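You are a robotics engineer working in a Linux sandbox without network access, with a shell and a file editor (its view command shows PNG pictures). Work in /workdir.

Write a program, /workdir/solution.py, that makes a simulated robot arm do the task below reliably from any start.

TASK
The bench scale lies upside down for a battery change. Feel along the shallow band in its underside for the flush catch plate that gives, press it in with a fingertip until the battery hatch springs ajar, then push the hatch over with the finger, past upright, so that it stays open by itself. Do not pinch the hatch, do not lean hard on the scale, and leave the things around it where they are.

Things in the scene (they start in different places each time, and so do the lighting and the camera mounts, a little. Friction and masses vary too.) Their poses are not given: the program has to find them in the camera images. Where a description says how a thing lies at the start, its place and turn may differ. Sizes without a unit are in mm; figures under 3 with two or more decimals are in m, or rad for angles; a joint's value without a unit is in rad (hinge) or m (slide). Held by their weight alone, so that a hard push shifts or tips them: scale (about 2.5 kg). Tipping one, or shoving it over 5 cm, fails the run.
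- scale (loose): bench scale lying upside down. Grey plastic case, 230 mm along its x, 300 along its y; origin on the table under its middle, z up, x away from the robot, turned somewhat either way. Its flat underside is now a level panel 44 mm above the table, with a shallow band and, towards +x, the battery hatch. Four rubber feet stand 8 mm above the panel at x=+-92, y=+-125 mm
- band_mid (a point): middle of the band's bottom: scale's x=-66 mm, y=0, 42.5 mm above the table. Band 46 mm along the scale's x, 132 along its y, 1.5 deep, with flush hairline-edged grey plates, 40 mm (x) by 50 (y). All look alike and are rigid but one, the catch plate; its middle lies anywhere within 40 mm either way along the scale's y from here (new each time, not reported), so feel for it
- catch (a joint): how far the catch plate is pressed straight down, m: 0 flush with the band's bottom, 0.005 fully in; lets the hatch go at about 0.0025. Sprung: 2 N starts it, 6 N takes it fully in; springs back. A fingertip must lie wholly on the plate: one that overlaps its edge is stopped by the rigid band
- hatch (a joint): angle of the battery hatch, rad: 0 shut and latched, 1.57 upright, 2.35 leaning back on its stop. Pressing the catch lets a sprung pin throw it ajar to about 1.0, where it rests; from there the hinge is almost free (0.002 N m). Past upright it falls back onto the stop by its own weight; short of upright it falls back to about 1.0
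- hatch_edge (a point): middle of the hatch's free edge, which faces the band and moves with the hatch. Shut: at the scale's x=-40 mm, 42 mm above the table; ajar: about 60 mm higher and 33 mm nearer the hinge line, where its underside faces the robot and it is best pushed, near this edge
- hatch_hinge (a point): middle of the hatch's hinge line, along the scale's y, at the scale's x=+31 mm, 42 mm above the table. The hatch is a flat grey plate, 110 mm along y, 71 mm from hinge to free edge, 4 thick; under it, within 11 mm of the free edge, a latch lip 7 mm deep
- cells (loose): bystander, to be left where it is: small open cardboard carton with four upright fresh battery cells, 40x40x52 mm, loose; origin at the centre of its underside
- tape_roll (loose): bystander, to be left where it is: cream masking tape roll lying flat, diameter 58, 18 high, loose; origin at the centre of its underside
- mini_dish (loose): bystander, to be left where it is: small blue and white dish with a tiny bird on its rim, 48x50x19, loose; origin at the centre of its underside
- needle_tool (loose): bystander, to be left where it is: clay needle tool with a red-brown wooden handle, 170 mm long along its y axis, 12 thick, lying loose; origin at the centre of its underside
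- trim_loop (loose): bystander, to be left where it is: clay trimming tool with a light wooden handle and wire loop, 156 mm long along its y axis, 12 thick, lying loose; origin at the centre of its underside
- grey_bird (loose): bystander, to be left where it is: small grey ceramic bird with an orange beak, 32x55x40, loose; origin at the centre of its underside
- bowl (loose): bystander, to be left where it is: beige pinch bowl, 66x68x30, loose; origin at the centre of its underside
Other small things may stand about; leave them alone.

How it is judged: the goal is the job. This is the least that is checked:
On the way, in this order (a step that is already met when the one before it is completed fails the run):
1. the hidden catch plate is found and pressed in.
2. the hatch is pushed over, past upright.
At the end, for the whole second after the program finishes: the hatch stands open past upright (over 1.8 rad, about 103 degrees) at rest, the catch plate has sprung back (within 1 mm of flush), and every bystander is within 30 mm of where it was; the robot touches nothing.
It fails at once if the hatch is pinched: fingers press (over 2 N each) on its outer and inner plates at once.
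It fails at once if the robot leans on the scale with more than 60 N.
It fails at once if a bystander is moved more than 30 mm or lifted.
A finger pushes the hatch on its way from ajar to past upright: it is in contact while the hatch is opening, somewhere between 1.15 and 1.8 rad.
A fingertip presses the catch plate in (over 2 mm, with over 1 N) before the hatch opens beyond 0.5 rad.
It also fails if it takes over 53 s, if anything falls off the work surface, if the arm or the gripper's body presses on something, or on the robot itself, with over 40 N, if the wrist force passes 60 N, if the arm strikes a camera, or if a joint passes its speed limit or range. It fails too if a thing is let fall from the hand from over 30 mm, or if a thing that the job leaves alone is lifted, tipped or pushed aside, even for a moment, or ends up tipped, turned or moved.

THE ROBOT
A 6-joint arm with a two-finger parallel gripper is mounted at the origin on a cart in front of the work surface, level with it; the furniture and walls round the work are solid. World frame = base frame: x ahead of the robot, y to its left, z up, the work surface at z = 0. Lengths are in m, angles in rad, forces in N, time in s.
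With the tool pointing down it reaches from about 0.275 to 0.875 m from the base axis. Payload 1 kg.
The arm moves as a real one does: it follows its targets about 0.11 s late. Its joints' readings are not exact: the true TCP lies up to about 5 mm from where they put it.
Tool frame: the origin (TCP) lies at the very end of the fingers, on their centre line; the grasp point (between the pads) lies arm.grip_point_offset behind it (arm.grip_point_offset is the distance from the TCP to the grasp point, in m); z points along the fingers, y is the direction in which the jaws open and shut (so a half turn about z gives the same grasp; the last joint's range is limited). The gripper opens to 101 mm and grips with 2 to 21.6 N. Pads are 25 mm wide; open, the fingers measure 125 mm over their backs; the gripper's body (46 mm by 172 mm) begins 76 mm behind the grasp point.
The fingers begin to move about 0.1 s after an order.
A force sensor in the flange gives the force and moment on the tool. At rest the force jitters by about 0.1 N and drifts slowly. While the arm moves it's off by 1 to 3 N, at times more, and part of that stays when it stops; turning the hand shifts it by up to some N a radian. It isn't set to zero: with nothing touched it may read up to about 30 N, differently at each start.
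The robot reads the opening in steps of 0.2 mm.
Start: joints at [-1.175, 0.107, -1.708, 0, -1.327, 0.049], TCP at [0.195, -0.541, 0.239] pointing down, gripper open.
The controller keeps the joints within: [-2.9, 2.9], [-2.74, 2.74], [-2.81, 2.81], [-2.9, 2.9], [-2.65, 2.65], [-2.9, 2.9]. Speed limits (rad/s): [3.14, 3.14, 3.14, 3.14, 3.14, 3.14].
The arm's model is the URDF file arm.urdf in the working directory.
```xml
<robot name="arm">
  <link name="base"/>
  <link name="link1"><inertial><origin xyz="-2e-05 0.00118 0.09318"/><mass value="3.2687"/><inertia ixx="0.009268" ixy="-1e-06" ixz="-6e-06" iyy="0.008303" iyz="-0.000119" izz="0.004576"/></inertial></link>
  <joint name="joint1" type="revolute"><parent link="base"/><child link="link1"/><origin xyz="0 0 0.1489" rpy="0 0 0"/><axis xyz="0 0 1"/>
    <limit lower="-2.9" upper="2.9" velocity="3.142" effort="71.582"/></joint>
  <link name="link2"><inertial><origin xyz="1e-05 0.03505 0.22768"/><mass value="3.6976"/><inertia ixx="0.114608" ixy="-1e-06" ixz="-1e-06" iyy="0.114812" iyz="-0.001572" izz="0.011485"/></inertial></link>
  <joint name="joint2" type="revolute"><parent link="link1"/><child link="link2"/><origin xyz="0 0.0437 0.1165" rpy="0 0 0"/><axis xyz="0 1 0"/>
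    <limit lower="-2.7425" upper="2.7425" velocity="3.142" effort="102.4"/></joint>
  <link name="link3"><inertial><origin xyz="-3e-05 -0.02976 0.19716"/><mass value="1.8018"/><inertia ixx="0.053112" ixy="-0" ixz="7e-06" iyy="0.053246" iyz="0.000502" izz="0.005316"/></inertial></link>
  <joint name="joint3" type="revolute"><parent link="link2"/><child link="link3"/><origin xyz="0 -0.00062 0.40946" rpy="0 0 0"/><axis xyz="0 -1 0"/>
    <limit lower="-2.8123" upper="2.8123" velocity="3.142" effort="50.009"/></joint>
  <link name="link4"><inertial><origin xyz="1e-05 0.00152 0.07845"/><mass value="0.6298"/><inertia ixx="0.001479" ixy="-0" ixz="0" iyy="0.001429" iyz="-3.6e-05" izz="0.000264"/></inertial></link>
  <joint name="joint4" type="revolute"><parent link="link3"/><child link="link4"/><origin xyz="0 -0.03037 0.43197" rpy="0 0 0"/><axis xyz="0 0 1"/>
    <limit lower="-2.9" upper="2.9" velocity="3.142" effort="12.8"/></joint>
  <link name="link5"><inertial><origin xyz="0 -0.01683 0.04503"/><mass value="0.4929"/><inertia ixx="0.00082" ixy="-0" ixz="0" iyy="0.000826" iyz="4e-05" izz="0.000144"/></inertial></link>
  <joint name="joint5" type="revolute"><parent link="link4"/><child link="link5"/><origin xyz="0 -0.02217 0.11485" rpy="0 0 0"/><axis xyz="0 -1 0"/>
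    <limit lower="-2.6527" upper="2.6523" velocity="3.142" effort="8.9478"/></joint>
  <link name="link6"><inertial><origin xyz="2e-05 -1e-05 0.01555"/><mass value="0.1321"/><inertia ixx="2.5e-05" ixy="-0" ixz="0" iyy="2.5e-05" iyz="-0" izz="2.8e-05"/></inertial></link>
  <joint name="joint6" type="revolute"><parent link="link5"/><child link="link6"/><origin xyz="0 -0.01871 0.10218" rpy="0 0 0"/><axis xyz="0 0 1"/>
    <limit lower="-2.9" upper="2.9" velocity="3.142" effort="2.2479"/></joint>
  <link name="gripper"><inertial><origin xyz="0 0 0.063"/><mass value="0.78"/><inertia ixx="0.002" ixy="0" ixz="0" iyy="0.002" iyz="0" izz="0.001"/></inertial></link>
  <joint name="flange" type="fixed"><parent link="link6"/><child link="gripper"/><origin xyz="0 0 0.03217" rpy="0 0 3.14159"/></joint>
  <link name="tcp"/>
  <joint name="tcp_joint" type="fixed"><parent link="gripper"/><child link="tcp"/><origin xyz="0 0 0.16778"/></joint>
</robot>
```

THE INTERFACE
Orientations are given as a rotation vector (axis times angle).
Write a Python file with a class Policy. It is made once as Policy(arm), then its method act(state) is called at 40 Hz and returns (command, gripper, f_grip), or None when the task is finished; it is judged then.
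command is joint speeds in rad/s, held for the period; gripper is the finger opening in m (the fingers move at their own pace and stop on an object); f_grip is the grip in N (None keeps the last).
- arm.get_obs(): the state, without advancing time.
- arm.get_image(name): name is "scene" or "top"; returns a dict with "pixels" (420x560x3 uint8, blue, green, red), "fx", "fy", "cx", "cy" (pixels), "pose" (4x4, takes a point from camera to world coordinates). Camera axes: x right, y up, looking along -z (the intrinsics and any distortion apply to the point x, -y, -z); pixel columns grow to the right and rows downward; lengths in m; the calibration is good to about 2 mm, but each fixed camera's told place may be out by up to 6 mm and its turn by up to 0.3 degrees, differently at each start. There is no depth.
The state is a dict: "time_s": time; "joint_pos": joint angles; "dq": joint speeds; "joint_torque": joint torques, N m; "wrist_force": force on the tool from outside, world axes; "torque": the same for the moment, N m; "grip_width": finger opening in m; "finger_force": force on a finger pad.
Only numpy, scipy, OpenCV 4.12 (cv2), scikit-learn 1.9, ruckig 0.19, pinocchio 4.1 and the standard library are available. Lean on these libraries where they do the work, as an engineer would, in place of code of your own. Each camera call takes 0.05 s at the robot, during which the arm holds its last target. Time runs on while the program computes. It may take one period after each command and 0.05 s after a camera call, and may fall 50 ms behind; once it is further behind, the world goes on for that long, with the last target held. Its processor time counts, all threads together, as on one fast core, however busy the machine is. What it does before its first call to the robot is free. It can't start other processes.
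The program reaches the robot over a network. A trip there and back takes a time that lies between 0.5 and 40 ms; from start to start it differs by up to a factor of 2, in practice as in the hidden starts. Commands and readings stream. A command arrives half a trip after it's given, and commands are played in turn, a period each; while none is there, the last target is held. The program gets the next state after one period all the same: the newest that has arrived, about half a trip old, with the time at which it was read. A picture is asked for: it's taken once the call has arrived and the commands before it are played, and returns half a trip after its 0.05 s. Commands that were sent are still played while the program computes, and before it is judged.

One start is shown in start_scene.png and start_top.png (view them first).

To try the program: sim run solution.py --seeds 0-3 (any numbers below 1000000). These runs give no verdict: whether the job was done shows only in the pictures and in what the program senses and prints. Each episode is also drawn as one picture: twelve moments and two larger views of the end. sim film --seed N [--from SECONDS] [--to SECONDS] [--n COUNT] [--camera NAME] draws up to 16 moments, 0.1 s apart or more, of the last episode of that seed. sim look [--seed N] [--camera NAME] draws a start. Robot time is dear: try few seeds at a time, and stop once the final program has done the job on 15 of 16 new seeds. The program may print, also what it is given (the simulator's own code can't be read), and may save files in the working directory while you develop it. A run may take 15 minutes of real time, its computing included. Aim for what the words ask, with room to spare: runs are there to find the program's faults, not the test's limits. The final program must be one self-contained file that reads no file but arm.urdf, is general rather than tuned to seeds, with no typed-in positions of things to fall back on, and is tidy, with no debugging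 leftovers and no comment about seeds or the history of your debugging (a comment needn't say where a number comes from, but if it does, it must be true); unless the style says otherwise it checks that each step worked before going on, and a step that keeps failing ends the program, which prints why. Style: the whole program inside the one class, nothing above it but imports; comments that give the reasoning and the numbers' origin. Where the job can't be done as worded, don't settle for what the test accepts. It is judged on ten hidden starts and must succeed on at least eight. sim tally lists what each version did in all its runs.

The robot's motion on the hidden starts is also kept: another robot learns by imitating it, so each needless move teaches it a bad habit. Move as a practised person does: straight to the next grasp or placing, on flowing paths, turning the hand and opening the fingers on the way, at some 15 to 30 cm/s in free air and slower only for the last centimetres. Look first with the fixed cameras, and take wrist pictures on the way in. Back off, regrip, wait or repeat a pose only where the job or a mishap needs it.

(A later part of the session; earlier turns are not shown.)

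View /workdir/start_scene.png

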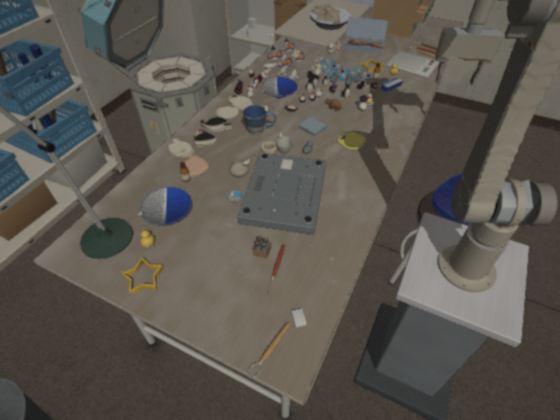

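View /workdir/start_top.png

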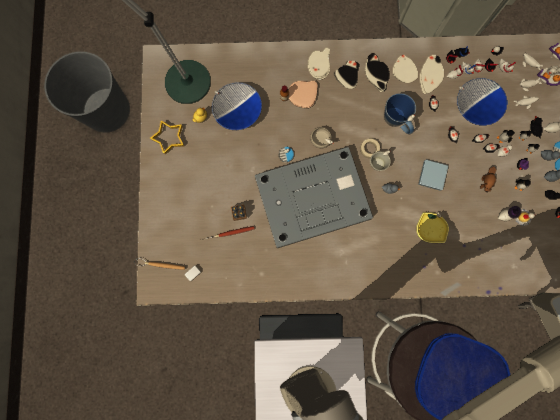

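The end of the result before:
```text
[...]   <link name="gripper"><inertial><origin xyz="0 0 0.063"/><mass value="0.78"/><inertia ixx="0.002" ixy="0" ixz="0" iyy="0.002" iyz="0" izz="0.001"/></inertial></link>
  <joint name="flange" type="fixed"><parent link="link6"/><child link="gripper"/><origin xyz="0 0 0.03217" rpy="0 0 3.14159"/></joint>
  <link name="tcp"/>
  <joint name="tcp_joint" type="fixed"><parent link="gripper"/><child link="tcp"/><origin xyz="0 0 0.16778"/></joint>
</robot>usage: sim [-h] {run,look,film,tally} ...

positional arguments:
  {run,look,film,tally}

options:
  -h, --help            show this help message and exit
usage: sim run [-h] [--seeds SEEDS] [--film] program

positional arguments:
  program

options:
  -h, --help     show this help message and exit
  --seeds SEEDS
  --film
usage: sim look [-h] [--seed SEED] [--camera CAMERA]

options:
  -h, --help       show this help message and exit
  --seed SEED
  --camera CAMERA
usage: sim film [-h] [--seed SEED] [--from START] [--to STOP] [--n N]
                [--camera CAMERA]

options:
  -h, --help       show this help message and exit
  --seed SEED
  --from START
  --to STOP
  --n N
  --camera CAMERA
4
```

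```bash
cd /workdir; python3 -c "
import cv2
a=cv2.imread('start_top.png')[130:260,240:390];b=cv2.imread('start_scene.png')[130:260,210:360]
cv2.imwrite('/tmp/z.png',cv2.resize(cv2.hconcat([a,b]),None,fx=6,fy=6,interpolation=cv2.INTER_CUBIC))"; sim look --seed 1; sim look --seed 2 --camera top; ls pics; sim tally
```

View /tmp/z.png

```text
picture: /workdir/pics/look_1.png
picture: /workdir/pics/look_2.png
look_1.png
look_2.png
no runs yet
```

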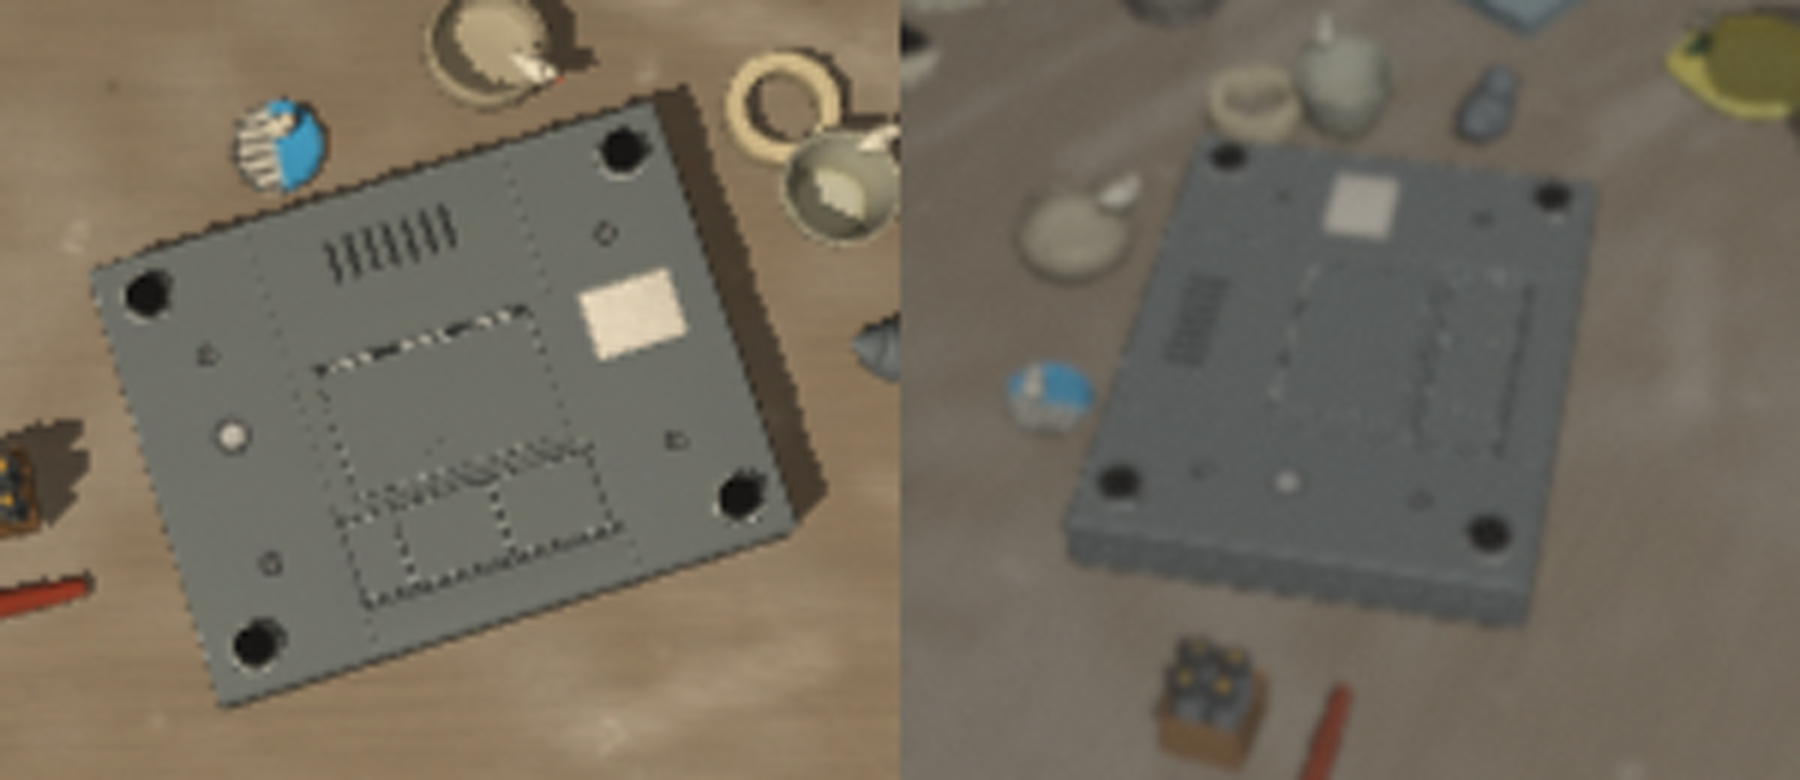

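View /workdir/pics/look_1.png

View /workdir/pics/look_2.png

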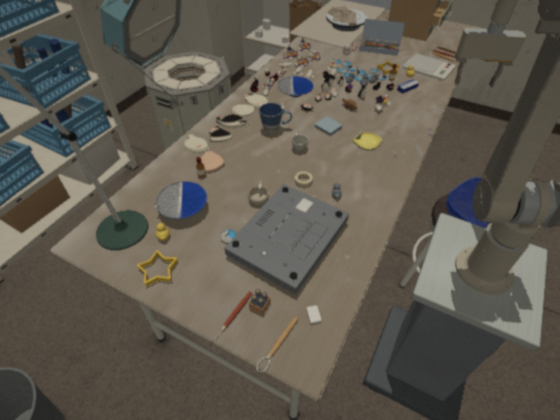

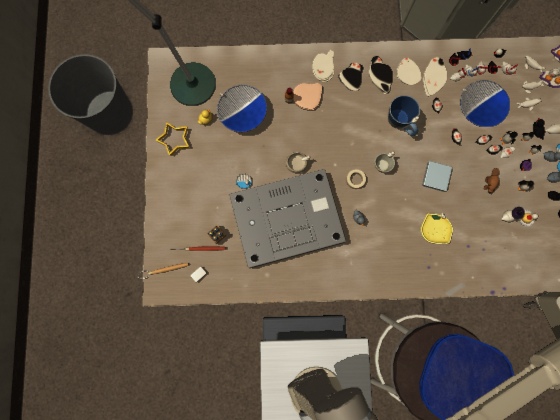

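```bash
cd /workdir; mkdir -p dev; cat > dev/peek.py <<'E'
import numpy as np, pickle, pinocchio as pin, time
from scipy.spatial.transform import Rotation as Ro
class Policy:
    def __init__(s,arm):
        s.arm=arm; s.m=pin.buildModelFromUrdf('arm.urdf'); s.d=s.m.createData(); s.f=s.m.getFrameId('tcp'); s.g=s.run()
    def fk(s,q):
        pin.framesForwardKinematics(s.m,s.d,q); return s.d.oMf[s.f].copy()
    def ik(s,p,R,q):
        q=q.copy()
        for i in range(100):
            M=s.fk(q); e=np.r_[p-M.translation,pin.log3(R@M.rotation.T)]
            J=pin.computeFrameJacobian(s.m,s.d,q,s.f,pin.LOCAL_WORLD_ALIGNED)
            q+=np.clip(np.linalg.solve(J.T@J+1e-4*np.eye(6),J.T@e),-.2,.2)
        return q
    def act(s,st):
        s.st=st; return next(s.g,None)
    def run(s):
        ims=[{n:s.arm.get_image(n) for n in('scene','top')}]
        print(s.arm.grip_point_offset,s.st,[a for a in dir(s.arm) if a[0]!='_'])
        for n,i in ims[0].items(): print(n,{k:v for k,v in i.items() if k!='pixels'})
        q=np.array(s.st['joint_pos']); print(s.fk(q))
        Rs=[np.array([[0,0,1],[0,1,0],[-1,0,0.]]),np.array([[0,0,1],[1,0,0],[0,1,0.]])]
        c=ims[0]['top']['pose'][:3,3]
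        for p,R,w in [([.62,0,.85],Rs[0],.04),([.62,0,.85],Rs[0],0),([.62,0,.85],Rs[1],0)]:
            q1=s.ik(np.array(p),R,np.array([0,-.3,-1.3,0,-.5,0])); print(q1)
            n=int(max(25,abs(q1-q).max()*60))
            for k in range(n): yield (q1-q)/n*40*(1-np.cos(2*np.pi*(k+.5)/n)),w,10
            for k in range(15): yield np.zeros(6),w,10
            q=q1
            ims.append({n:s.arm.get_image(n) for n in('scene','top')}); ims[-1]['st']=s.st
            print(np.array(s.st['joint_pos'])-q,s.st['grip_width'])
        pickle.dump(ims,open('dev/peek.pkl','wb'))
E
sim run dev/peek.py --seeds 0
```

```text
seed 0: ran (10.3 s)
  peaks (forces smoothed over 0.04 s; joint_speed as a share of its limit): {'wrist_N': 0.55, 'joint_speed': 0.42}
  printed:
    0.0115 {'time_s': 0.0, 'joint_pos': array([-1.17507755,  0.10648392, -1.72190347,  0.00257526, -1.32733108,
            0.04898604]), 'dq': array([ 0.00212125,  0.00266631, -0.00642536,  0.00110751, -0.00157549,
            0.00022364]), 'joint_torque': array([ 1.20501840e-02, -1.70397214e+01,  1.36263442e+01, -6.05164460e-01,
           -6.70443866e-02,  5.51451208e-03]), 'wrist_force': array([  3.6377691 ,   6.38286043, -10.65244665]), 'torque': array([ 0.20518523, -0.02215002,  0.0583085 ]), 'finger_force': 0.0, 'grip_width': 0.100788} ['MotionError', 'get_image', 'get_obs', 'grip_point_offset']
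    scene {'fx': 384.2056649282322, 'fy': 384.2056649282322, 'cx': 278.2488047748154, 'cy': 207.1870423975759, 'pose': array([[-0.90515703,  0.30190785, -0.29923636,  0.19922037],
           [-0.42474186, -0.67033607,  0.60847671,  0.75377436],
           [-0.01688503,  0.67786518,  0.73499231,  0.87552136],
           [ 0.        ,  0.        ,  0.        ,  1.        ]])}
    top {'fx': 449.50999055222604, 'fy': 449.50999055222604, 'cx': 279.30138210901765, 'cy': 204.32025773768783, 'pose': array([[ 0.0025972 ,  0.98451607, -0.1752751 ,  0.33696628],
           [-0.99999402,  0.00295736,  0.00179366,  0.10579473],
           [ 0.00228424,  0.1752694 ,  0.98451786,  1.35209338],
           [ 0.        ,  0.        ,  0.        ,  1.        ]])}
      R =
       0.339206   -0.940707 -0.00313844
      -0.940604   -0.339216   0.0139964
     -0.0142311 -0.00179564   -0.999897
      p =  0.193653 -0.534675  0.231037
    
    [ 0.08565056 -0.46719798 -1.64220147 -0.2191264  -0.4044758  -2.93964842]
    [-5.56729444e-06  4.67857407e-04  1.41447462e-02 -2.55847284e-03
     -1.19554251e-04  4.64479076e-02] 0.03996
    [ 0.08565056 -0.46719798 -1.64220147 -0.2191264  -0.4044758  -2.93964842]
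    [ 8.23489581e-05  2.64799207e-04  1.44035530e-02 -2.57453461e-03
      1.30177320e-04  4.64382738e-02] 0.000444
    [ 0.08565056 -0.46719798 -1.64220147 -0.2191264  -0.4044758  -1.36885209]
    [ 8.59323488e-05  2.74819759e-04  1.44082576e-02 -2.62851324e-03
      1.32963664e-04  3.81694525e-02] 0.000444
seed 0 drawn, picture: /workdir/pics/film_1_0.png
1 run
```

```bash
cd /workdir; python3 -c "
import cv2,pickle
I=pickle.load(open('dev/peek.pkl','rb'))
cv2.imwrite('/tmp/z.png',cv2.resize(cv2.hconcat([i['top']['pixels'][20:240,270:490] for i in I[1:]]),None,fx=3,fy=3,interpolation=cv2.INTER_CUBIC))"
```

View /tmp/z.png

View /workdir/pics/film_1_0.png

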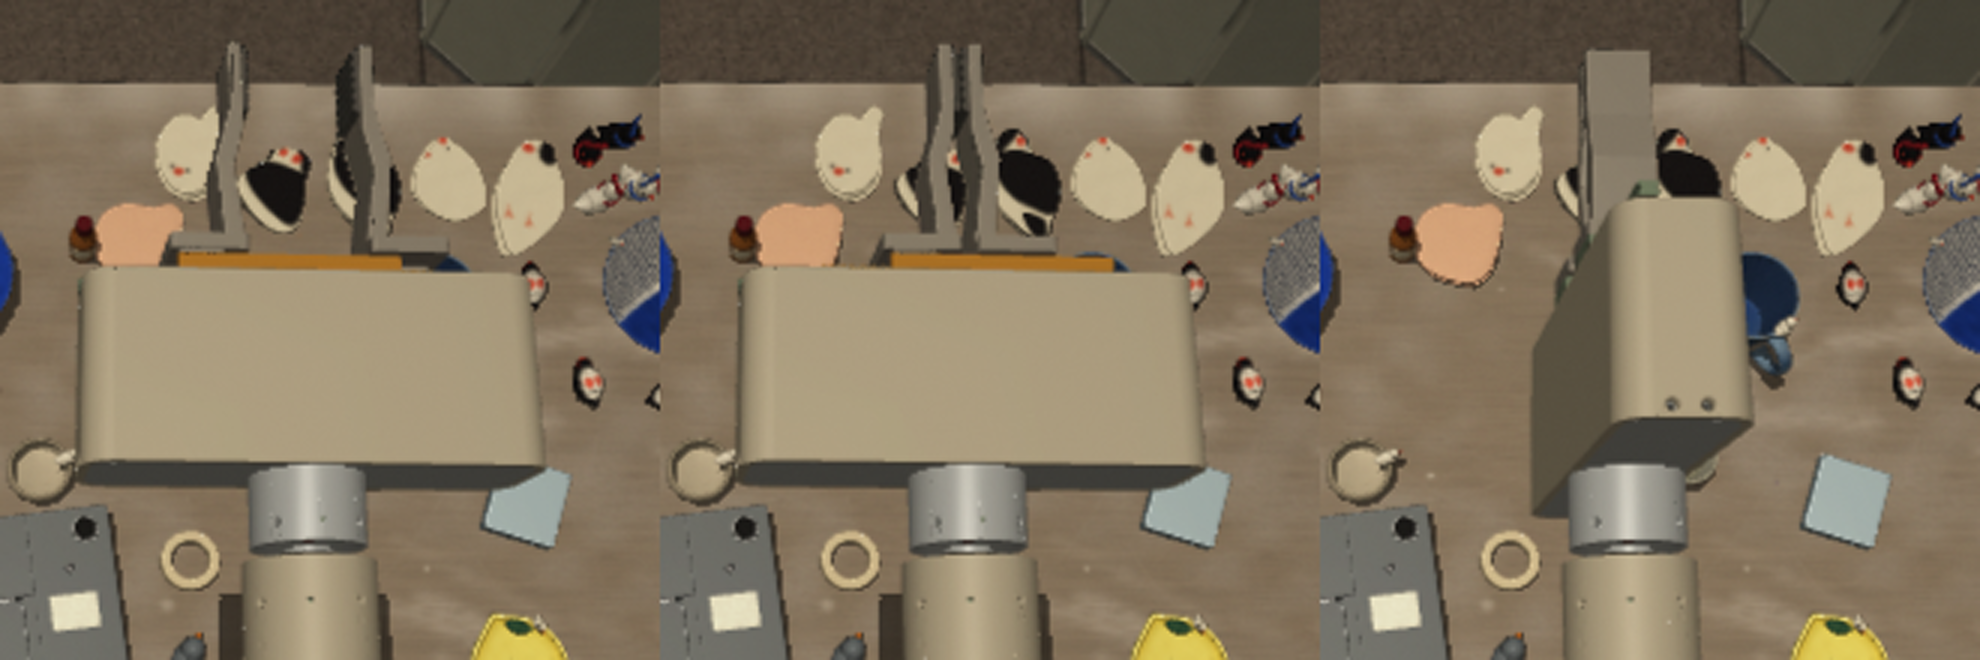

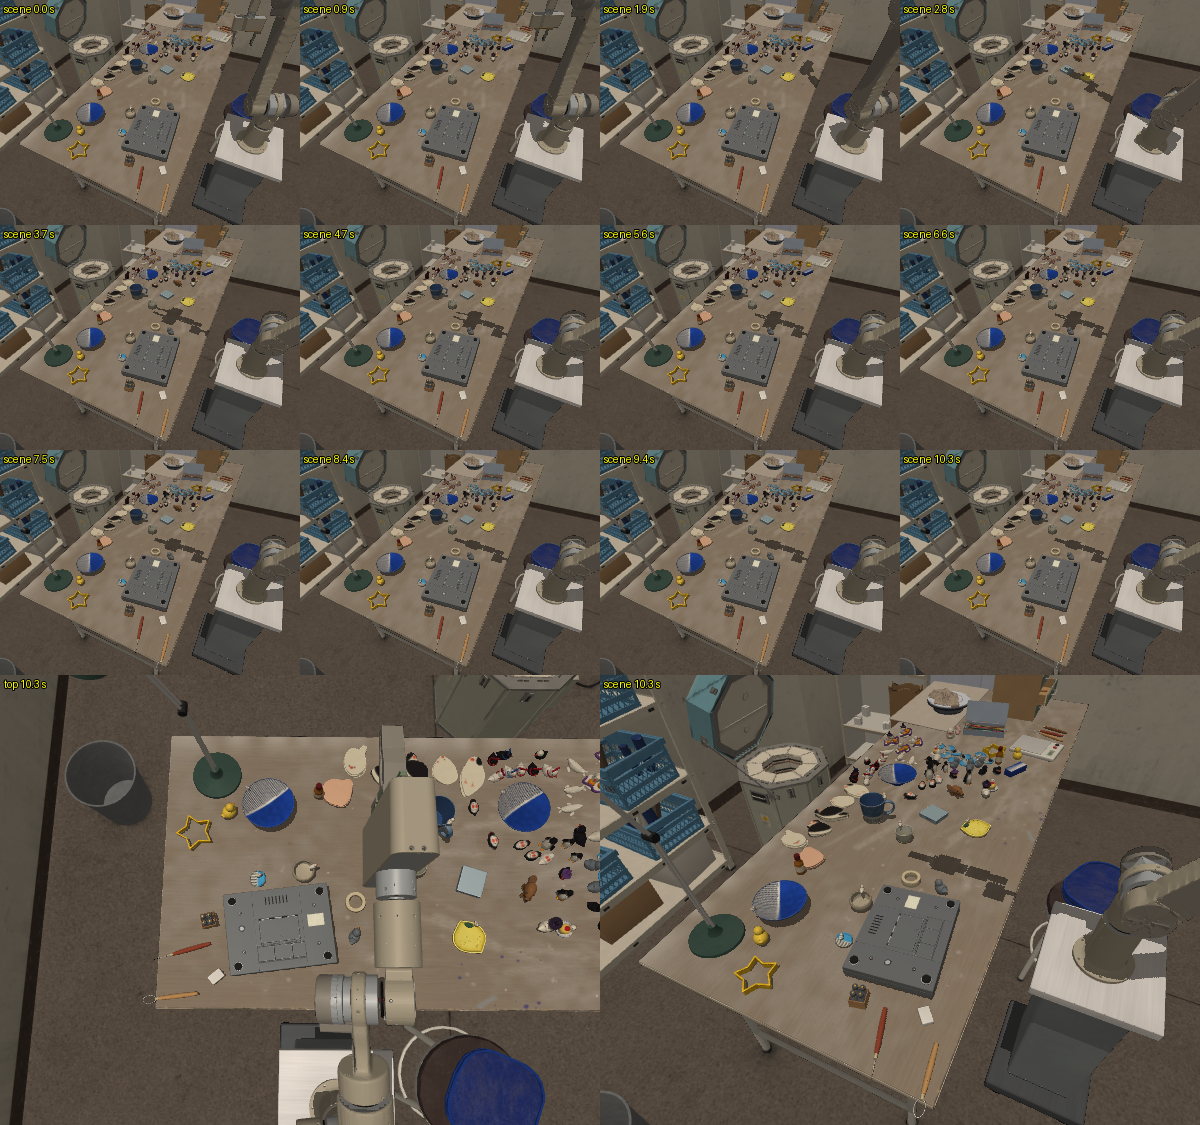

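```bash
cd /workdir; for s in $(seq 3 22); do sim look --seed $s --camera top >/dev/null; done
cat > dev/det.py <<'E'
import cv2,pickle,numpy as np,time
from scipy import ndimage
I=pickle.load(open('dev/peek.pkl','rb'))[0]
def project(im,P):
    T=im['pose'];c=(np.asarray(P)-T[:3,3])@T[:3,:3]
    return np.stack([im['cx']-im['fx']*c[...,0]/c[...,2],im['cy']+im['fy']*c[...,1]/c[...,2]],-1)
def sample(im,P):
    uv=project(im,P).astype(np.float32)
    return cv2.remap(im['pixels'].astype(np.float32),uv[...,0],uv[...,1],cv2.INTER_LINEAR,borderMode=cv2.BORDER_REPLICATE)
F=np.array([[1,1],[1,-1],[-1,-1],[-1,1]])*[.092,.125]
tiles=[]
for s in range(2,23):
    im=dict(I['top']);im['pixels']=cv2.imread(f'pics/look_{s}.png');t=time.time()
    G=np.stack(np.meshgrid(np.arange(.15,1,.003),np.arange(-.7,.7,.003),[.05],indexing='ij'),-1)[:,:,0]
    g=np.log(sample(im,G).max(-1)+10)
    d=cv2.GaussianBlur(cv2.morphologyEx(g,cv2.MORPH_BLACKHAT,cv2.getStructuringElement(cv2.MORPH_ELLIPSE,(13,13))),(0,0),2)
    pk=(d==ndimage.maximum_filter(d,9))&(d>.3);P=G[pk][:,:2];w=d[pk]
    from scipy.spatial import cKDTree
    T=cKDTree(P);res=[]
    D=P[:,None]-P[None]
    for i,j in zip(*np.nonzero(abs(np.linalg.norm(D,axis=2)-2*np.hypot(.092,.125))<.012)):
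        a=np.arctan2(D[i,j,1],D[i,j,0])-np.arctan2(.125,.092)
        if abs(a)>1.2: continue
        c=(P[i]+P[j])/2;R=np.array([[np.cos(a),-np.sin(a)],[np.sin(a),np.cos(a)]])
        e,k=T.query(c+F@R.T)
        if e.max()<.012: res.append((w[k].min().round(2),e.max().round(4),c.round(3),np.degrees(a).round(1)))
    res.sort(key=lambda r:-r[0]);print(s,len(P),round(time.time()-t,3),*[' '.join(map(str,r))+' |' for r in res[:3]])
    tiles.append(im['pixels'][110:310,170:420])
cv2.imwrite('/tmp/z.png',cv2.vconcat([cv2.hconcat(tiles[i:i+7]) for i in(0,7,14)]))
E
python3 dev/det.py
```

View /tmp/z.png

```text
2 89 0.153 0.94 0.0036 [0.533 0.082] 15.1 |
3 63 0.033 1.06 0.0037 [0.497 0.139] 2.5 |
4 68 0.033 1.07 0.0029 [ 0.492 -0.01 ] -4.7 |
5 67 0.028 1.08 0.0054 [0.557 0.157] -7.0 |
6 73 0.032 0.73 0.0045 [0.594 0.017] -5.5 |
7 63 0.029 1.03 0.0016 [0.525 0.101] -33.5 |
8 69 0.031 1.08 0.0035 [0.626 0.095] 13.8 |
9 67 0.029 1.12 0.0042 [0.536 0.064] 1.9 |
10 57 0.032 0.78 0.0029 [ 0.525 -0.013] 0.2 |
11 77 0.034 0.88 0.0018 [0.522 0.083] -32.1 |
12 71 0.028 1.01 0.0035 [0.522 0.035] -7.1 |
13 49 0.03 0.75 0.0024 [0.516 0.142] -7.5 |
14 60 0.026 0.95 0.001 [0.479 0.068] 38.0 |
15 54 0.026 0.79 0.0025 [0.515 0.031] -33.8 |
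16 76 0.028 1.04 0.004 [0.548 0.065] -17.1 |
17 61 0.028 0.73 0.0025 [ 0.551 -0.005] -11.0 |
18 62 0.027 0.96 0.0038 [0.597 0.076] 8.0 |
19 68 0.026 0.72 0.0055 [0.551 0.178] 16.1 |
20 77 0.028 0.31 0.0039 [0.516 0.037] -8.3 |
21 80 0.028 0.69 0.0044 [0.497 0.112] -24.8 |
22 63 0.031 1.05 0.0031 [0.488 0.05 ] -26.8 |
```

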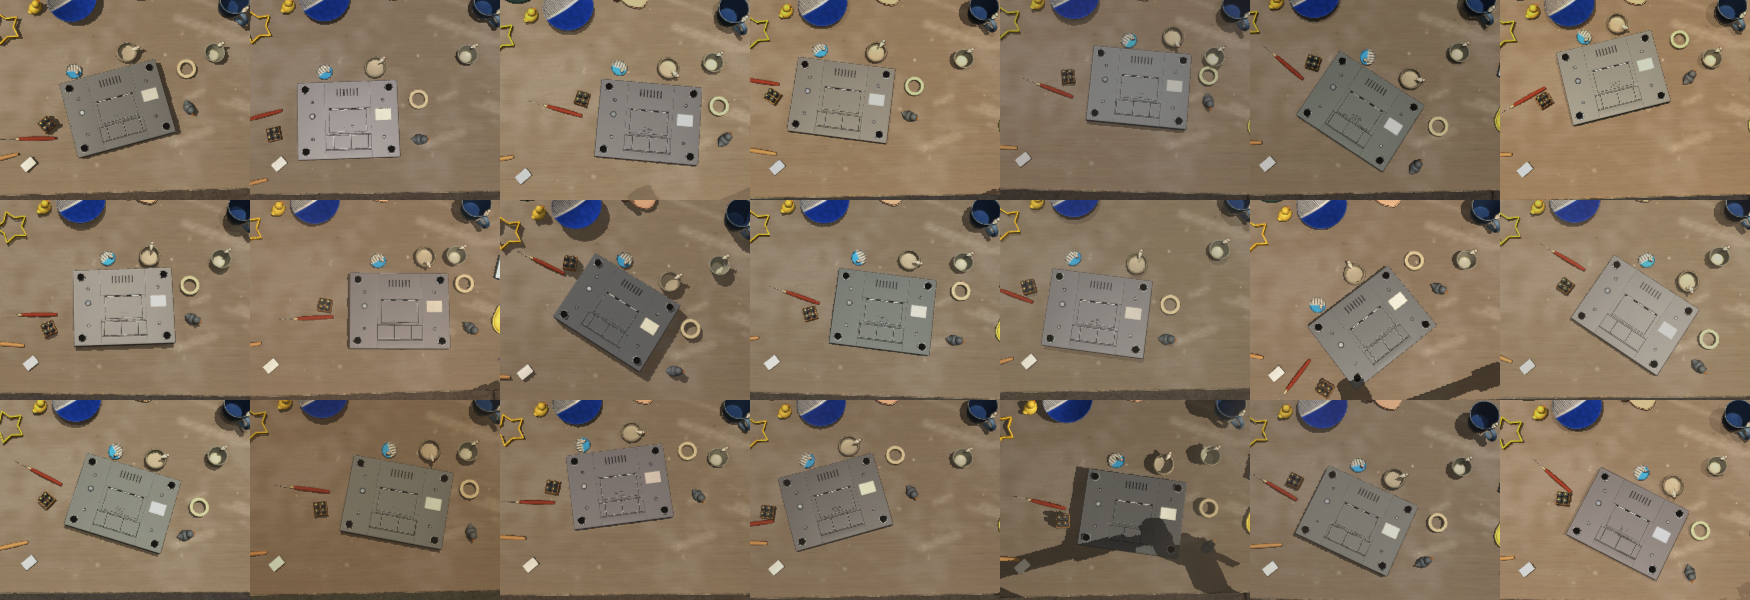

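```bash
cd /workdir; cat > solution.py <<'E'
import cv2
import numpy as np
import pinocchio as pin
import ruckig
from scipy import ndimage, optimize
from scipy.interpolate import BSpline
from scipy.spatial.transform import Rotation, Slerp


class Policy:
    DT = 0.025
    FEET = np.array([[1, 1], [1, -1], [-1, -1], [-1, 1]]) * [0.092, 0.125]
    BAND_Z = 0.0425
    TILT = np.radians(20)
    PAD = 0.025
    PRESS_X = -0.074

    class Failure(Exception):
        pass

    def __init__(self, arm):
        self.arm = arm
        self.model = pin.buildModelFromUrdf("arm.urdf")
        self.data = self.model.createData()
        self.tcp = self.model.getFrameId("tcp")
        self.steps = self.job()

    def act(self, state):
        self.state = state
        try:
            return next(self.steps), 0.0, 10.0
        except StopIteration:
            return None
        except self.Failure as why:
            print("Stopped:", why)
            return None

    @staticmethod
    def sample(image, points):
        pose = np.asarray(image["pose"])
        c = (points - pose[:3, 3]) @ pose[:3, :3]
        u = image["cx"] - image["fx"] * c[..., 0] / c[..., 2]
        v = image["cy"] + image["fy"] * c[..., 1] / c[..., 2]
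        grey = image["pixels"].astype(np.float32).mean(axis=2)
        return np.log(8 + cv2.remap(grey, u.astype(np.float32), v.astype(np.float32),
                                    cv2.INTER_LINEAR, borderMode=cv2.BORDER_REPLICATE))

    def find_scale(self, images):
        cell, corner = 0.0025, np.array([0.2, -0.5])
        grid = np.full((300, 440, 3), 0.049)
        grid[..., :2] = corner + cell * np.moveaxis(np.indices(grid.shape[:2]), 0, -1)
        disc = cv2.getStructuringElement(cv2.MORPH_ELLIPSE, (15, 15))
        spots = [cv2.GaussianBlur(cv2.morphologyEx(self.sample(im, grid), cv2.MORPH_BLACKHAT, disc),
                                  (0, 0), 0.006 / cell) for im in images]

        def feet(yaw):
            return self.FEET @ Rotation.from_euler("z", yaw).as_matrix()[:2, :2].T / cell

        votes = sum(np.log(0.1 + np.minimum(ndimage.maximum_filter(s, 5), 0.8)) for s in spots)
        m, best = 64, (-np.inf, None)
        rows, cols = votes.shape
        for yaw in np.radians(np.arange(-70, 71, 2)):
            score = sum(votes[m + i:rows - m + i, m + j:cols - m + j]
                        for i, j in np.rint(feet(yaw)).astype(int))
            i, j = np.unravel_index(score.argmax(), score.shape)
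            if score[i, j] > best[0]:
                best = score[i, j], np.array([i + m, j + m, yaw])

        def darkness(pose, spot):
            return ndimage.map_coordinates(spot, (pose[:2] + feet(pose[2])).T, prefilter=False)

        poses = []
        for spot in spots:
            simplex = best[1] + np.vstack([np.zeros(3), np.diag([1.5, 1.5, 0.02])])
            pose = optimize.minimize(lambda p: -darkness(p, spot).sum(), best[1], method="Nelder-Mead",
                                     options={"initial_simplex": simplex, "xatol": 0.01}).x
            poses.append([*(corner + cell * pose[:2]), pose[2]])
            print(np.round(poses[-1], 4), darkness(pose, spot).round(2))
        x, y, yaw = np.mean(poses, axis=0)
        return pin.SE3(Rotation.from_euler("z", yaw).as_matrix(), np.array([x, y, 0.0]))

    def tip_pose(self, q):
        pin.framesForwardKinematics(self.model, self.data, np.asarray(q))
        tool = self.scale.actInv(self.data.oMf[self.tcp])
        return tool.translation - self.PAD / 2 * tool.rotation[:, 0], tool.rotation.copy()

    def command(self, tip, turn):
        self.tip = np.array(tip, float)
        goal = self.scale * pin.SE3(turn, self.tip + self.PAD / 2 * turn[:, 0])
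        q = self.q.copy()
        for _ in range(3):
            jac = pin.computeFrameJacobian(self.model, self.data, q, self.tcp, pin.LOCAL_WORLD_ALIGNED)
            pin.framesForwardKinematics(self.model, self.data, q)
            now = self.data.oMf[self.tcp]
            error = np.r_[goal.translation - now.translation, pin.log3(goal.rotation @ now.rotation.T)]
            q += np.linalg.solve(jac.T @ jac + 1e-6 * np.eye(6), jac.T @ error)
        speed = (q - self.q) / self.DT
        speed /= max(1.0, np.abs(speed).max() / 2.0)
        self.q += speed * self.DT
        return speed

    def glide(self, points, speed, v_start=0.0, v_end=0.0):
        points = np.vstack([self.tip, points])
        k = min(3, len(points) - 1)
        curve = BSpline(np.r_[[0] * k, np.linspace(0, 1, len(points) - k + 1), [1] * k], points, k)
        u = np.linspace(0, 1, 400)
        arc = np.r_[0, np.linalg.norm(np.diff(curve(u), axis=0), axis=1).cumsum()]
        turn = Slerp([0, 1], Rotation.from_matrix([self.tip_pose(self.q)[1], self.slant]))
        order, timing = ruckig.InputParameter(1), ruckig.Trajectory(1)
        order.current_position, order.current_velocity = [0.0], [v_start]
        order.target_position, order.target_velocity = [arc[-1]], [v_end]
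        order.max_velocity, order.max_acceleration, order.max_jerk = [speed], [0.7], [6.0]
        ruckig.Ruckig(1).calculate(order, timing)
        for t in np.linspace(0, timing.duration, int(np.ceil(timing.duration / self.DT)) + 1)[1:]:
            s = timing.at_time(t)[0][0]
            share = np.sin(np.pi / 2 * min(1.0, s / arc[-1] / 0.9)) ** 2
            yield self.command(curve(np.interp(s, arc, u)), turn(share).as_matrix())

    def force(self):
        return self.scale.rotation.T @ self.state["wrist_force"]

    def look(self):
        return [self.arm.get_image(name) for name in ("top", "scene")]

    def press(self):
        trace = []
        while self.tip[2] > self.BAND_Z - 0.02:
            yield self.command(self.tip - [0, 0, 0.01 * self.DT], self.slant)
            trace.append((self.tip_pose(self.state["joint_pos"])[0][2], self.force()[2]))
            if len(trace) > 6 and trace[-1][1] - trace[5][1] > 7:
                break

    def job(self):
        self.scale = self.find_scale(self.look())
        self.slant = Rotation.from_euler("xy", [np.pi, -self.TILT]).as_matrix()
        self.q = np.array([-1.175, 0.107, -1.708, 0, -1.327, 0.049])
        self.tip = self.tip_pose(self.q)[0]
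        x, z = self.PRESS_X, self.BAND_Z
        y = -0.028
        over = np.array([x, y, 0.19])
        yield from self.glide([0.3 * self.tip + 0.7 * over, over, [x, y, z + 0.01]], 0.3, v_end=0.01)
        yield from self.press()
        for y in (0, 0.028):
            yield from self.glide([[x, self.tip[1], z + 0.018], [x, y, z + 0.018], [x, y, z + 0.008]], 0.15, v_end=0.01)
            yield from self.press()
        yield from self.glide([[x, y, 0.06]], 0.15)
        self.look()
        yield from self.glide([[x, y, 0.082], [-0.06, 0, 0.082], [-0.04, 0, 0.082], [0.032, 0, 0.082]], 0.1)
        yield from self.glide([[-0.02, 0, 0.12]], 0.2)
        self.look()
E
cat > dev/wrap.py <<'E'

import pickle as _pk
_P=Policy
class Policy(_P):
    def __init__(s,arm):
        s.L=[];s.I=[]
        class A:
            def get_image(_,n):
                im=arm.get_image(n); s.I.append((n,s.state['time_s'],im)); return im
            def __getattr__(_,k): return getattr(arm,k)
        super().__init__(A())
    def act(s,st):
        r=super().act(st)
        if hasattr(s,'tip'): s.L.append(np.r_[st['time_s'],s.tip,s.tip_pose(st['joint_pos'])[0],s.force(),st['joint_pos']-s.q,st['torque'],st['grip_width']])
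        if r is None:
            sc=s.scale.homogeneous if hasattr(s,'scale') else np.eye(4)
            n='dev/log_%d.pkl'%int(abs(s.I[0][2]['pose'][0,3])*1e5)
            _pk.dump(dict(L=np.array(s.L),I=s.I,scale=sc),open(n,'wb')); print(n)
        return r
E
cat > dev/go.sh <<'E'
cd /workdir; cat solution.py dev/wrap.py $2 > dev/try.py; sim run dev/try.py --seeds $1 | tee dev/last.txt
E
python3 -c "import matplotlib; print('mpl')"; bash dev/go.sh 20-21
```

```text
seed 20: ran (12.54 s)
  peaks (forces smoothed over 0.04 s; joint_speed as a share of its limit): {'wrist_N': 12.68, 'joint_speed': 0.27}
  printed:
    [ 0.4999  0.0034 -0.158 ] [0.85 0.69 0.39 0.85]
    [ 0.5     0.0022 -0.1613] [0.64 0.64 0.59 0.64]
    dev/log_34337.pkl
seed 21: ran (12.74 s)
  peaks (forces smoothed over 0.04 s; joint_speed as a share of its limit): {'wrist_N': 12.84, 'joint_speed': 0.32}
  printed:
    [ 0.5047  0.0894 -0.4148] [0.73 0.87 0.86 0.75]
    [ 0.5026  0.0819 -0.4152] [0.69 0.67 0.7  0.73]
    dev/log_33593.pkl
seed 20 drawn, picture: /workdir/pics/film_3_20.png
seed 21 drawn, picture: /workdir/pics/film_3_21.png
2 run
Traceback (most recent call last):
  File "<string>", line 1, in <module>
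    import matplotlib; print('mpl')
    ^^^^^^^^^^^^^^^^^
ModuleNotFoundError: No module named 'matplotlib'
```

View /workdir/pics/film_3_21.png

```bash
cd /workdir; python3 -c "
import pickle,numpy as np
np.set_printoptions(suppress=True,linewidth=200,precision=1,threshold=99999)
L=pickle.load(open('dev/log_33593.pkl','rb'))['L']
for i,r in enumerate(L):
  if (i%8==0 if r[0]<3.3 else i%3==0): print('%.2f'%r[0],r[1:4]*1e3,r[4:7]*1e3,r[7:10]-L[0,7:10],r[10:16]*1e3 if r[0]<4.5 else '')
"
```

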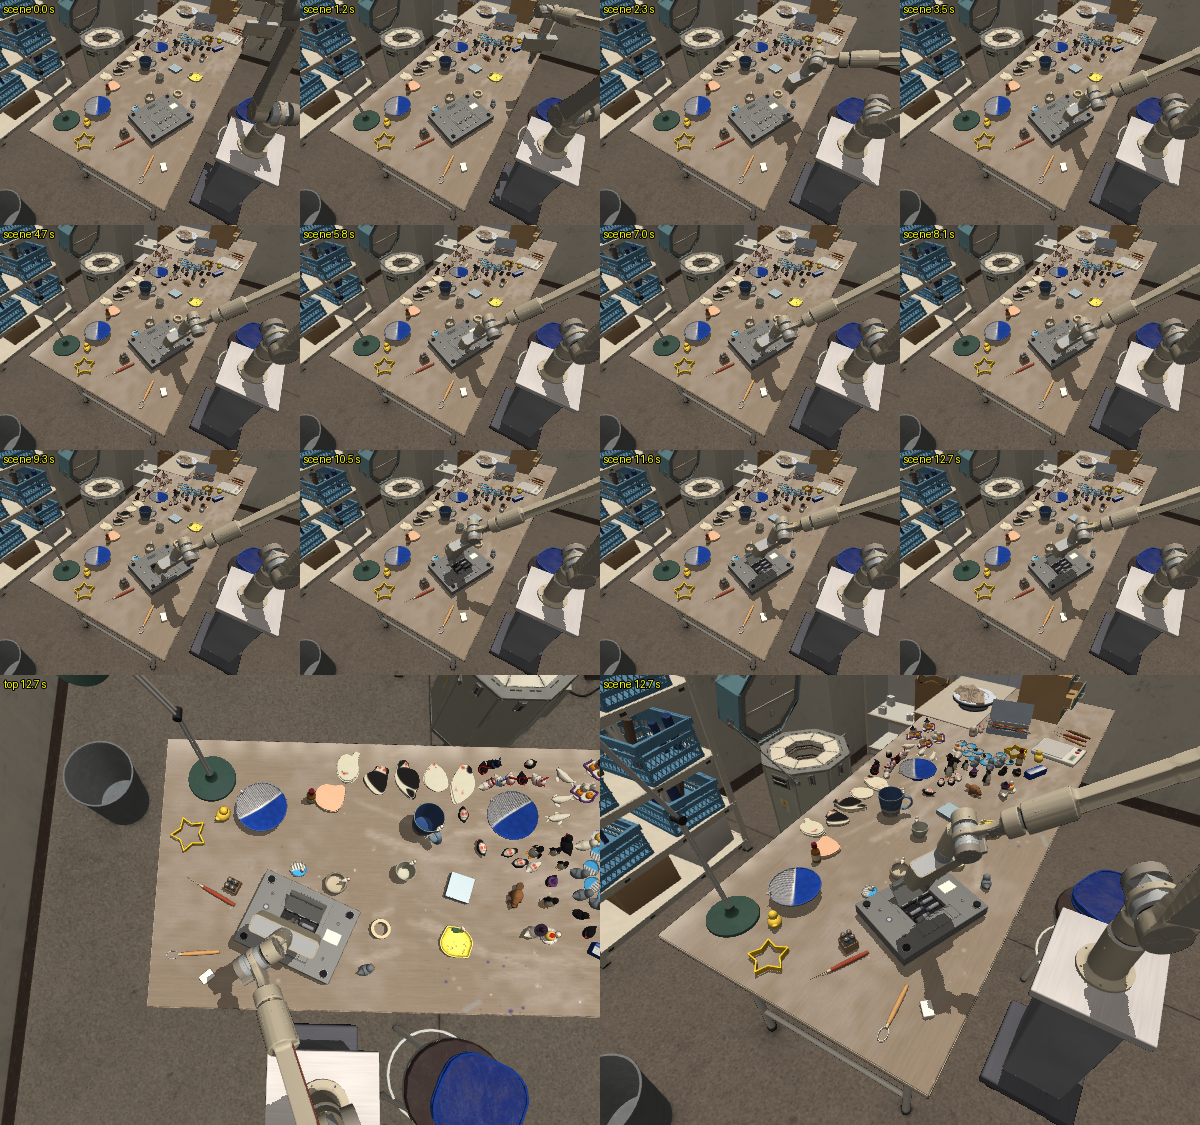

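```text
0.00 [ -38.2 -688.4  238.2] [ -42.2 -683.6  231.2] [0. 0. 0.] [ -0.1  -0.5 -13.9   2.6  -0.3  -0. ]
0.31 [ -38.7 -678.4  237.5] [ -42.3 -683.1  231.4] [-0.3  0.5 -0.8] [-11.4  16.    5.5   1.7  -3.1  -9.8]
0.51 [ -40.7 -641.4  234.7] [ -40.5 -666.7  235.3] [ 0.4 -0.4 -0.5] [-34.4  46.9  49.5  -0.6  -8.3 -24.9]
0.71 [ -43.8 -583.6  230.5] [ -42.6 -620.2  233. ] [-1.4 -0.6 -2.1] [-55.1  69.2  70.8  -2.5 -15.1 -26. ]
0.91 [ -47.1 -524.   225.9] [ -45.8 -560.8  229.6] [0.8 1.9 1.2] [-65.   70.2  67.9  -1.9 -18.  -19. ]
1.11 [ -50.3 -464.4  221. ] [ -49.3 -501.3  225.4] [ 2.9  0.5 -0.4] [-77.2  68.6  62.4   0.8 -19.5 -17.8]
1.31 [ -53.5 -404.9  215.7] [ -52.7 -441.7  220.6] [-0.8  0.5  0.1] [-91.9  62.9  55.2   7.4 -21.  -24.5]
1.51 [ -56.8 -345.5  209.6] [ -56.2 -382.4  215.2] [0.2 1.7 0.3] [-107.6   50.8   45.9   16.5  -23.2  -38.8]
1.71 [ -60.  -286.2  202.3] [ -59.6 -323.4  208.7] [ 0.2  0.  -0.3] [-120.8   30.1   34.4   28.   -26.9  -57.9]
1.91 [ -63.2 -227.2  192.9] [ -62.9 -264.5  200.8] [ 0.7  0.9 -1.7] [-126.2    0.7   20.8   38.8  -32.3  -76.7]
2.11 [ -66.4 -168.8  180.3] [ -66.1 -206.   190.6] [ 0.3  0.7 -1.8] [-119.7  -34.6    6.1   45.2  -38.9  -90.3]
2.31 [ -69.4 -112.1  161.5] [ -68.9 -148.1  176.7] [0.  0.7 1.3] [-101.5  -69.    -6.9   45.7  -46.9  -97.5]
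2.51 [-72.2 -61.3 130.5] [-72.5 -93.4 153.2] [0.2 0.7 0.1] [-73.3 -96.  -14.5  42.5 -60.3 -98.3]
2.71 [-73.8 -32.5  85.6] [-73.9 -47.4 116.7] [-0.3  1.2  0.2] [-28.6 -90.4   0.2  36.8 -71.2 -72.4]
2.91 [-74.  -28.1  57.3] [-75.1 -29.9  74.7] [-0.6  0.8 -1.5] [ -1.5 -43.1   5.4  21.9 -42.3 -28.6]
3.11 [-74. -28.  52.] [-74.9 -28.3  55.4] [-0.3  1.1 -0.4] [  0.9 -10.4  -0.4   4.9  -8.7  -4.4]
3.33 [-74.  -28.   49.8] [-73.8 -27.2  52.4] [0.3 0.2 0.1] [ 1.  -5.7  1.2  2.2 -4.2 -2. ]
3.41 [-74. -28.  49.] [-73.6 -27.1  51.6] [ 0.5  0.4 -0.1] [ 0.8 -4.9  1.6  1.9 -3.7 -2. ]
3.48 [-74.  -28.   48.2] [-73.5 -27.2  50.7] [-0.8  1.5 -0.2] [ 0.6 -4.2  1.8  1.8 -3.6 -2. ]
3.56 [-74.  -28.   47.5] [-73.7 -27.5  49.5] [-0.6  0.9  0.1] [ 0.4 -3.7  1.5  1.8 -3.7 -2.1]
3.63 [-74.  -28.   46.8] [-73.8 -27.7  48.5] [-0.7  1.  -0.1] [ 0.2 -3.3  1.3  1.8 -3.6 -2.1]
3.71 [-74. -28.  46.] [-73.8 -27.7  47.7] [-0.2  0.7  0.1] [ 0.2 -3.1  1.3  1.7 -3.5 -2.1]
3.78 [-74.  -28.   45.2] [-73.8 -27.7  46.9] [-0.3  0.8  0.2] [ 0.1 -3.   1.3  1.7 -3.5 -2.1]
3.86 [-74.  -28.   44.5] [-73.8 -27.8  46.1] [-0.3  0.7 -0.2] [ 0.1 -2.9  1.2  1.7 -3.4 -2.1]
3.93 [-74.  -28.   43.8] [-73.8 -27.8  45.3] [-0.5  0.9 -0.1] [ 0.  -2.9  1.2  1.7 -3.4 -2.1]
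4.01 [-74. -28.  43.] [-73.8 -27.8  44.5] [-0.2  0.8  0.9] [ 0.  -2.9  1.2  1.7 -3.4 -2.1]
4.08 [-74.  -28.   42.2] [-73.8 -27.8  43.8] [-0.5  1.   0.8] [ 0.  -2.9  1.2  1.7 -3.4 -2.2]
4.16 [-74.  -28.   41.5] [-73.8 -27.8  43. ] [0.  0.6 0.2] [ 0.  -3.   1.1  1.7 -3.4 -2.2]
4.23 [-74.  -28.   40.7] [-73.8 -27.8  42.3] [-0.2  1.1  1.5] [ 0.1 -3.   1.2  1.6 -3.5 -2.2]
4.31 [-74. -28.  40.] [-73.6 -27.8  42.2] [-1.7  0.3  3.9] [ 0.3 -3.8  2.   1.8 -5.5 -2.3]
4.38 [-74.  -28.   39.2] [-73.6 -27.8  42.1] [-3.9 -0.5  6.9] [ 0.5 -4.6  2.7  2.1 -7.5 -2.6]
4.46 [-74.  -28.   39.1] [-73.5 -27.8  41.9] [-5.6 -1.4 10.2] [ 0.8 -4.1  3.1  1.5 -8.1 -1.8]
4.53 [-74.  -27.9  40.7] [-73.5 -27.8  41.9] [-7.1 -1.  11.8] 
4.61 [-74.  -27.   45.6] [-73.5 -27.8  41.9] [-6.5 -0.8 10.2] 
4.68 [-74.  -22.5  52.4] [-73.8 -27.8  42.4] [-0.5  1.5  0.4] 
4.76 [-74.  -14.   56.6] [-75.9 -28.6  45. ] [-0.2 -0.3 -1.4] 
4.83 [-74.   -5.5  56.3] [-75.  -21.6  51.6] [ 0.9 -0.9  0.2] 
4.91 [-74.   -0.8  53.3] [-72.4  -9.7  57.7] [-0.9  2.1  1.5] 
4.98 [-74.   -0.   51.1] [-72.   -1.7  57.4] [-0.1  1.9  1.5] 
5.06 [-74.    0.   50.2] [-73.9  -0.5  52.6] [-0.1  1.8  0.6] 
5.13 [-74.    0.   49.5] [-75.   -1.3  49.6] [ 0.1  1.1 -0.4] 
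5.21 [-74.    0.   48.8] [-73.7   0.4  50.2] [-0.2  0.6  0. ] 
5.28 [-74.   0.  48.] [-73.5   0.6  49.9] [-0.   1.   0.3] 
5.36 [-74.    0.   47.2] [-74.    0.   48.7] [ 0.1  0.6 -0. ] 
5.43 [-74.    0.   46.5] [-73.6   0.6  48.4] [-0.6  1.   1.1] 
5.51 [-74.    0.   45.8] [-73.4   0.8  47.9] [-0.5  1.4  0.1] 
5.58 [-74.   0.  45.] [-73.7   0.5  46.8] [-0.3  1.5  0.6] 
5.66 [-74.    0.   44.2] [-73.8   0.3  45.9] [-0.3  1.6  0.2] 
5.73 [-74.    0.   43.5] [-73.8   0.4  45.2] [-0.3  1.4  0.3] 
5.81 [-74.    0.   42.7] [-73.8   0.4  44.4] [0.1 0.4 0.3] 
5.88 [-74.   0.  42.] [-73.9   0.4  43.6] [0.  1.1 0. ] 
5.96 [-74.    0.   41.2] [-73.9   0.4  42.8] [-0.7 -0.1  0.3] 
6.03 [-74.    0.   40.5] [-73.9   0.4  42.4] [-0.8  0.1  2. ] 
6.11 [-74.    0.   39.7] [-73.8   0.4  42.2] [-2.8 -0.4  4.7] 
6.18 [-74.    0.   39.3] [-73.7   0.4  42. ] [-4.7 -0.8  7.6] 
6.26 [-74.    0.   40.1] [-73.6   0.5  41.9] [-6.2 -1.8 10. ] 
6.33 [-74.    0.5  43.8] [-73.6   0.5  41.9] [-6.3 -1.7  9.7] 
6.41 [-74.    3.5  50.3] [-73.7   0.4  42.2] [-2.9  0.1  3.5] 
6.48 [-74.   11.   55.7] [-75.2  -0.9  43.7] [ 0.3 -0.1 -0.6] 
6.56 [-74.   20.   56.9] [-75.7   2.9  49.2] [ 0.9 -0.4 -1.1] 
6.63 [-74.   26.2  54.4] [-73.1  14.3  56.3] [ 0.3  1.3 -0.6] 
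6.71 [-74.   27.9  51.6] [-71.9  24.8  58.3] [-0.1  1.6  1.8] 
6.78 [-74.   28.   50.5] [-73.2  27.7  54.3] [-0.3  0.6  0.4] 
6.86 [-74.   28.   49.8] [-74.9  26.6  50. ] [-0.8  1.1 -0.5] 
6.93 [-74.  28.  49.] [-74.2  27.7  49.7] [ 0.5  1.4 -0.4] 
7.01 [-74.   28.   48.2] [-73.4  28.9  50.3] [-0.   1.5  0.2] 
7.08 [-74.   28.   47.5] [-73.9  28.   48.9] [ 0.5 -0.  -0.6] 
7.16 [-74.   28.   46.8] [-73.8  28.3  48.4] [0.8 1.6 0.4] 
7.23 [-74.  28.  46.] [-73.4  28.9  48.2] [0.3 1.5 0.2] 
7.31 [-74.   28.   45.2] [-73.6  28.7  47.3] [ 0.8  0.9 -0.9] 
7.38 [-74.   28.   44.5] [-73.8  28.3  46.2] [0.7 0.5 0.3] 
7.46 [-74.   28.   43.8] [-73.8  28.4  45.4] [ 0.6  0.8 -0.1] 
7.53 [-74.  28.  43.] [-73.8  28.4  44.7] [ 0.6 -0.   0.8] 
7.61 [-74.   28.   42.2] [-73.9  28.4  43.9] [-0.3  0.5  1.1] 
7.68 [-74.   28.   41.5] [-73.9  28.3  43.1] [0.3 1.2 0.4] 
7.76 [-74.   28.   40.7] [-73.9  28.4  42.4] [-0.8  0.5  2.1] 
7.83 [-74.  28.  40.] [-73.8  28.4  42.2] [-1.1  1.   3. ] 
7.91 [-74.   28.   39.2] [-73.8  28.4  41.4] [-1.6  0.8  2.8] 
7.98 [-74.   28.   38.5] [-73.8  28.5  40.7] [-2.4  0.3  2.8] 
8.06 [-74.   28.   37.7] [-73.8  28.5  39.9] [-2.2 -0.4  3.4] 
8.13 [-74.  28.  37.] [-73.8  28.5  39.1] [-3.4 -0.4  4.3] 
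8.21 [-74.   28.   36.2] [-73.8  28.5  38.4] [-3.3 -0.   4.8] 
8.28 [-74.   28.   35.5] [-73.8  28.5  37.6] [-3.  -0.1  5. ] 
8.36 [-74.  28.  35.] [-73.8  28.5  37. ] [-3.9 -1.1  7. ] 
8.43 [-74.   28.   35.9] [-73.7  28.5  36.9] [-5.7 -1.4  9.2] 
8.51 [-74.   28.   39.8] [-73.7  28.6  36.9] [-5.  -1.2  9.5] 
8.58 [-74.   28.   46.3] [-73.8  28.4  37.4] [-2.5 -0.2  4.9] 
8.66 [-74.   28.   53.2] [-73.9  28.3  41.2] [0.2 1.6 1.4] 
8.73 [-74.   28.   58.2] [-74.6  26.7  46.6] [-1.   0.7 -1.4] 
8.81 [-74.   28.   59.9] [-75.1  25.9  52.2] [-0.9 -0.3 -0.5] 
8.88 [-74.  28.  60.] [-73.5  27.7  58.2] [-0.2  0.5  0.2] 
9.06 [-74.  28.  61.] [-74.3  27.   59.2] [-0.6  0.9 -0.2] 
9.13 [-73.9  27.7  64.9] [-74.   27.5  59.9] [-0.1  1.2 -0.2] 
9.21 [-73.1  26.2  71.4] [-74.4  27.   61.4] [-0.   1.9 -1. ] 
9.28 [-70.9  22.5  77.4] [-74.8  26.1  65.6] [-0.3  0.8 -0.9] 
9.36 [-67.4  17.1  80.7] [-72.7  25.3  73.3] [-0.5  1.5  0.2] 
9.43 [-62.9  11.3  81.9] [-69.   22.5  80. ] [-0.   1.9  0.4] 
9.51 [-57.5   6.2  82. ] [-65.1  16.8  82.9] [0.3 1.2 0.4] 
9.58 [-50.9   3.   82. ] [-60.4  10.8  83.6] [-0.6  0.7  0.3] 
9.66 [-43.7   1.5  82. ] [-55.1   5.5  82.9] [0.3 1.7 0.2] 
9.73 [-36.3   0.8  82. ] [-49.2   1.6  81.7] [-0.9  1.4  0.1] 
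9.81 [-29.    0.5  82. ] [-41.8   0.5  81.5] [-0.8  1.  -1. ] 
9.88 [-21.6   0.3  82. ] [-34.    0.5  82. ] [-0.5  1.4 -1.1] 
9.96 [-14.2   0.1  82. ] [-26.7   0.2  81.9] [ 0.3  0.2 -1.6] 
10.03 [-6.8  0.1 82. ] [-19.3   0.   81.7] [-0.8  1.  -0.3] 
10.11 [ 0.6  0.  82. ] [-11.8   0.1  81.8] [-0.3  1.   0.8] 
10.18 [ 8.  0. 82.] [-4.3  0.1 81.9] [-0.2 -0.3  0.6] 
10.26 [15.4  0.  82. ] [ 3.1  0.1 81.9] [-0.5 -0.1  0.5] 
10.33 [22.7  0.  82. ] [10.5  0.1 81.9] [-0.2  0.6  0.4] 
10.41 [28.8  0.  82. ] [17.8  0.  81.9] [-0.6  1.2  0.6] 
10.48 [31.6  0.  82. ] [24.9 -0.  81.9] [ 0.  -0.1 -0.3] 
10.56 [32.  0. 82.] [30.2  0.1 82.2] [ 1.3  0.7 -0.3] 
10.63 [31.7  0.  82.2] [32.1  0.1 82.2] [0.4 1.2 0.1] 
10.71 [29.5  0.  83.9] [32.  -0.1 82.1] [-0.1  0.9  0.2] 
10.78 [24.3  0.  87.7] [31.5 -0.2 82.6] [0.2 1.  0.8] 
10.86 [16.1  0.  93.6] [28.4 -0.1 85.3] [ 0.6  1.  -0.8] 
10.93 [  6.   0. 101.] [22.2 -0.1 89.9] [-0.6  1.5  0. ] 
11.01 [ -4.1   0.  108.4] [13.1 -0.1 96.5] [-1.   0.8 -0.6] 
11.08 [-12.3   0.  114.3] [  3.3   0.3 104.4] [0.4 0.2 0.9] 
11.16 [-17.5   0.  118.1] [ -5.9   0.8 112. ] [ 0.1  0.3 -0.8] 
11.23 [-19.7   0.  119.8] [-13.    1.1 117.8] [-0.9  0.7 -0.9] 
11.31 [-20.   0. 120.] [-17.3   1.2 120.9] [ 0.3  1.1 -0.4]
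```

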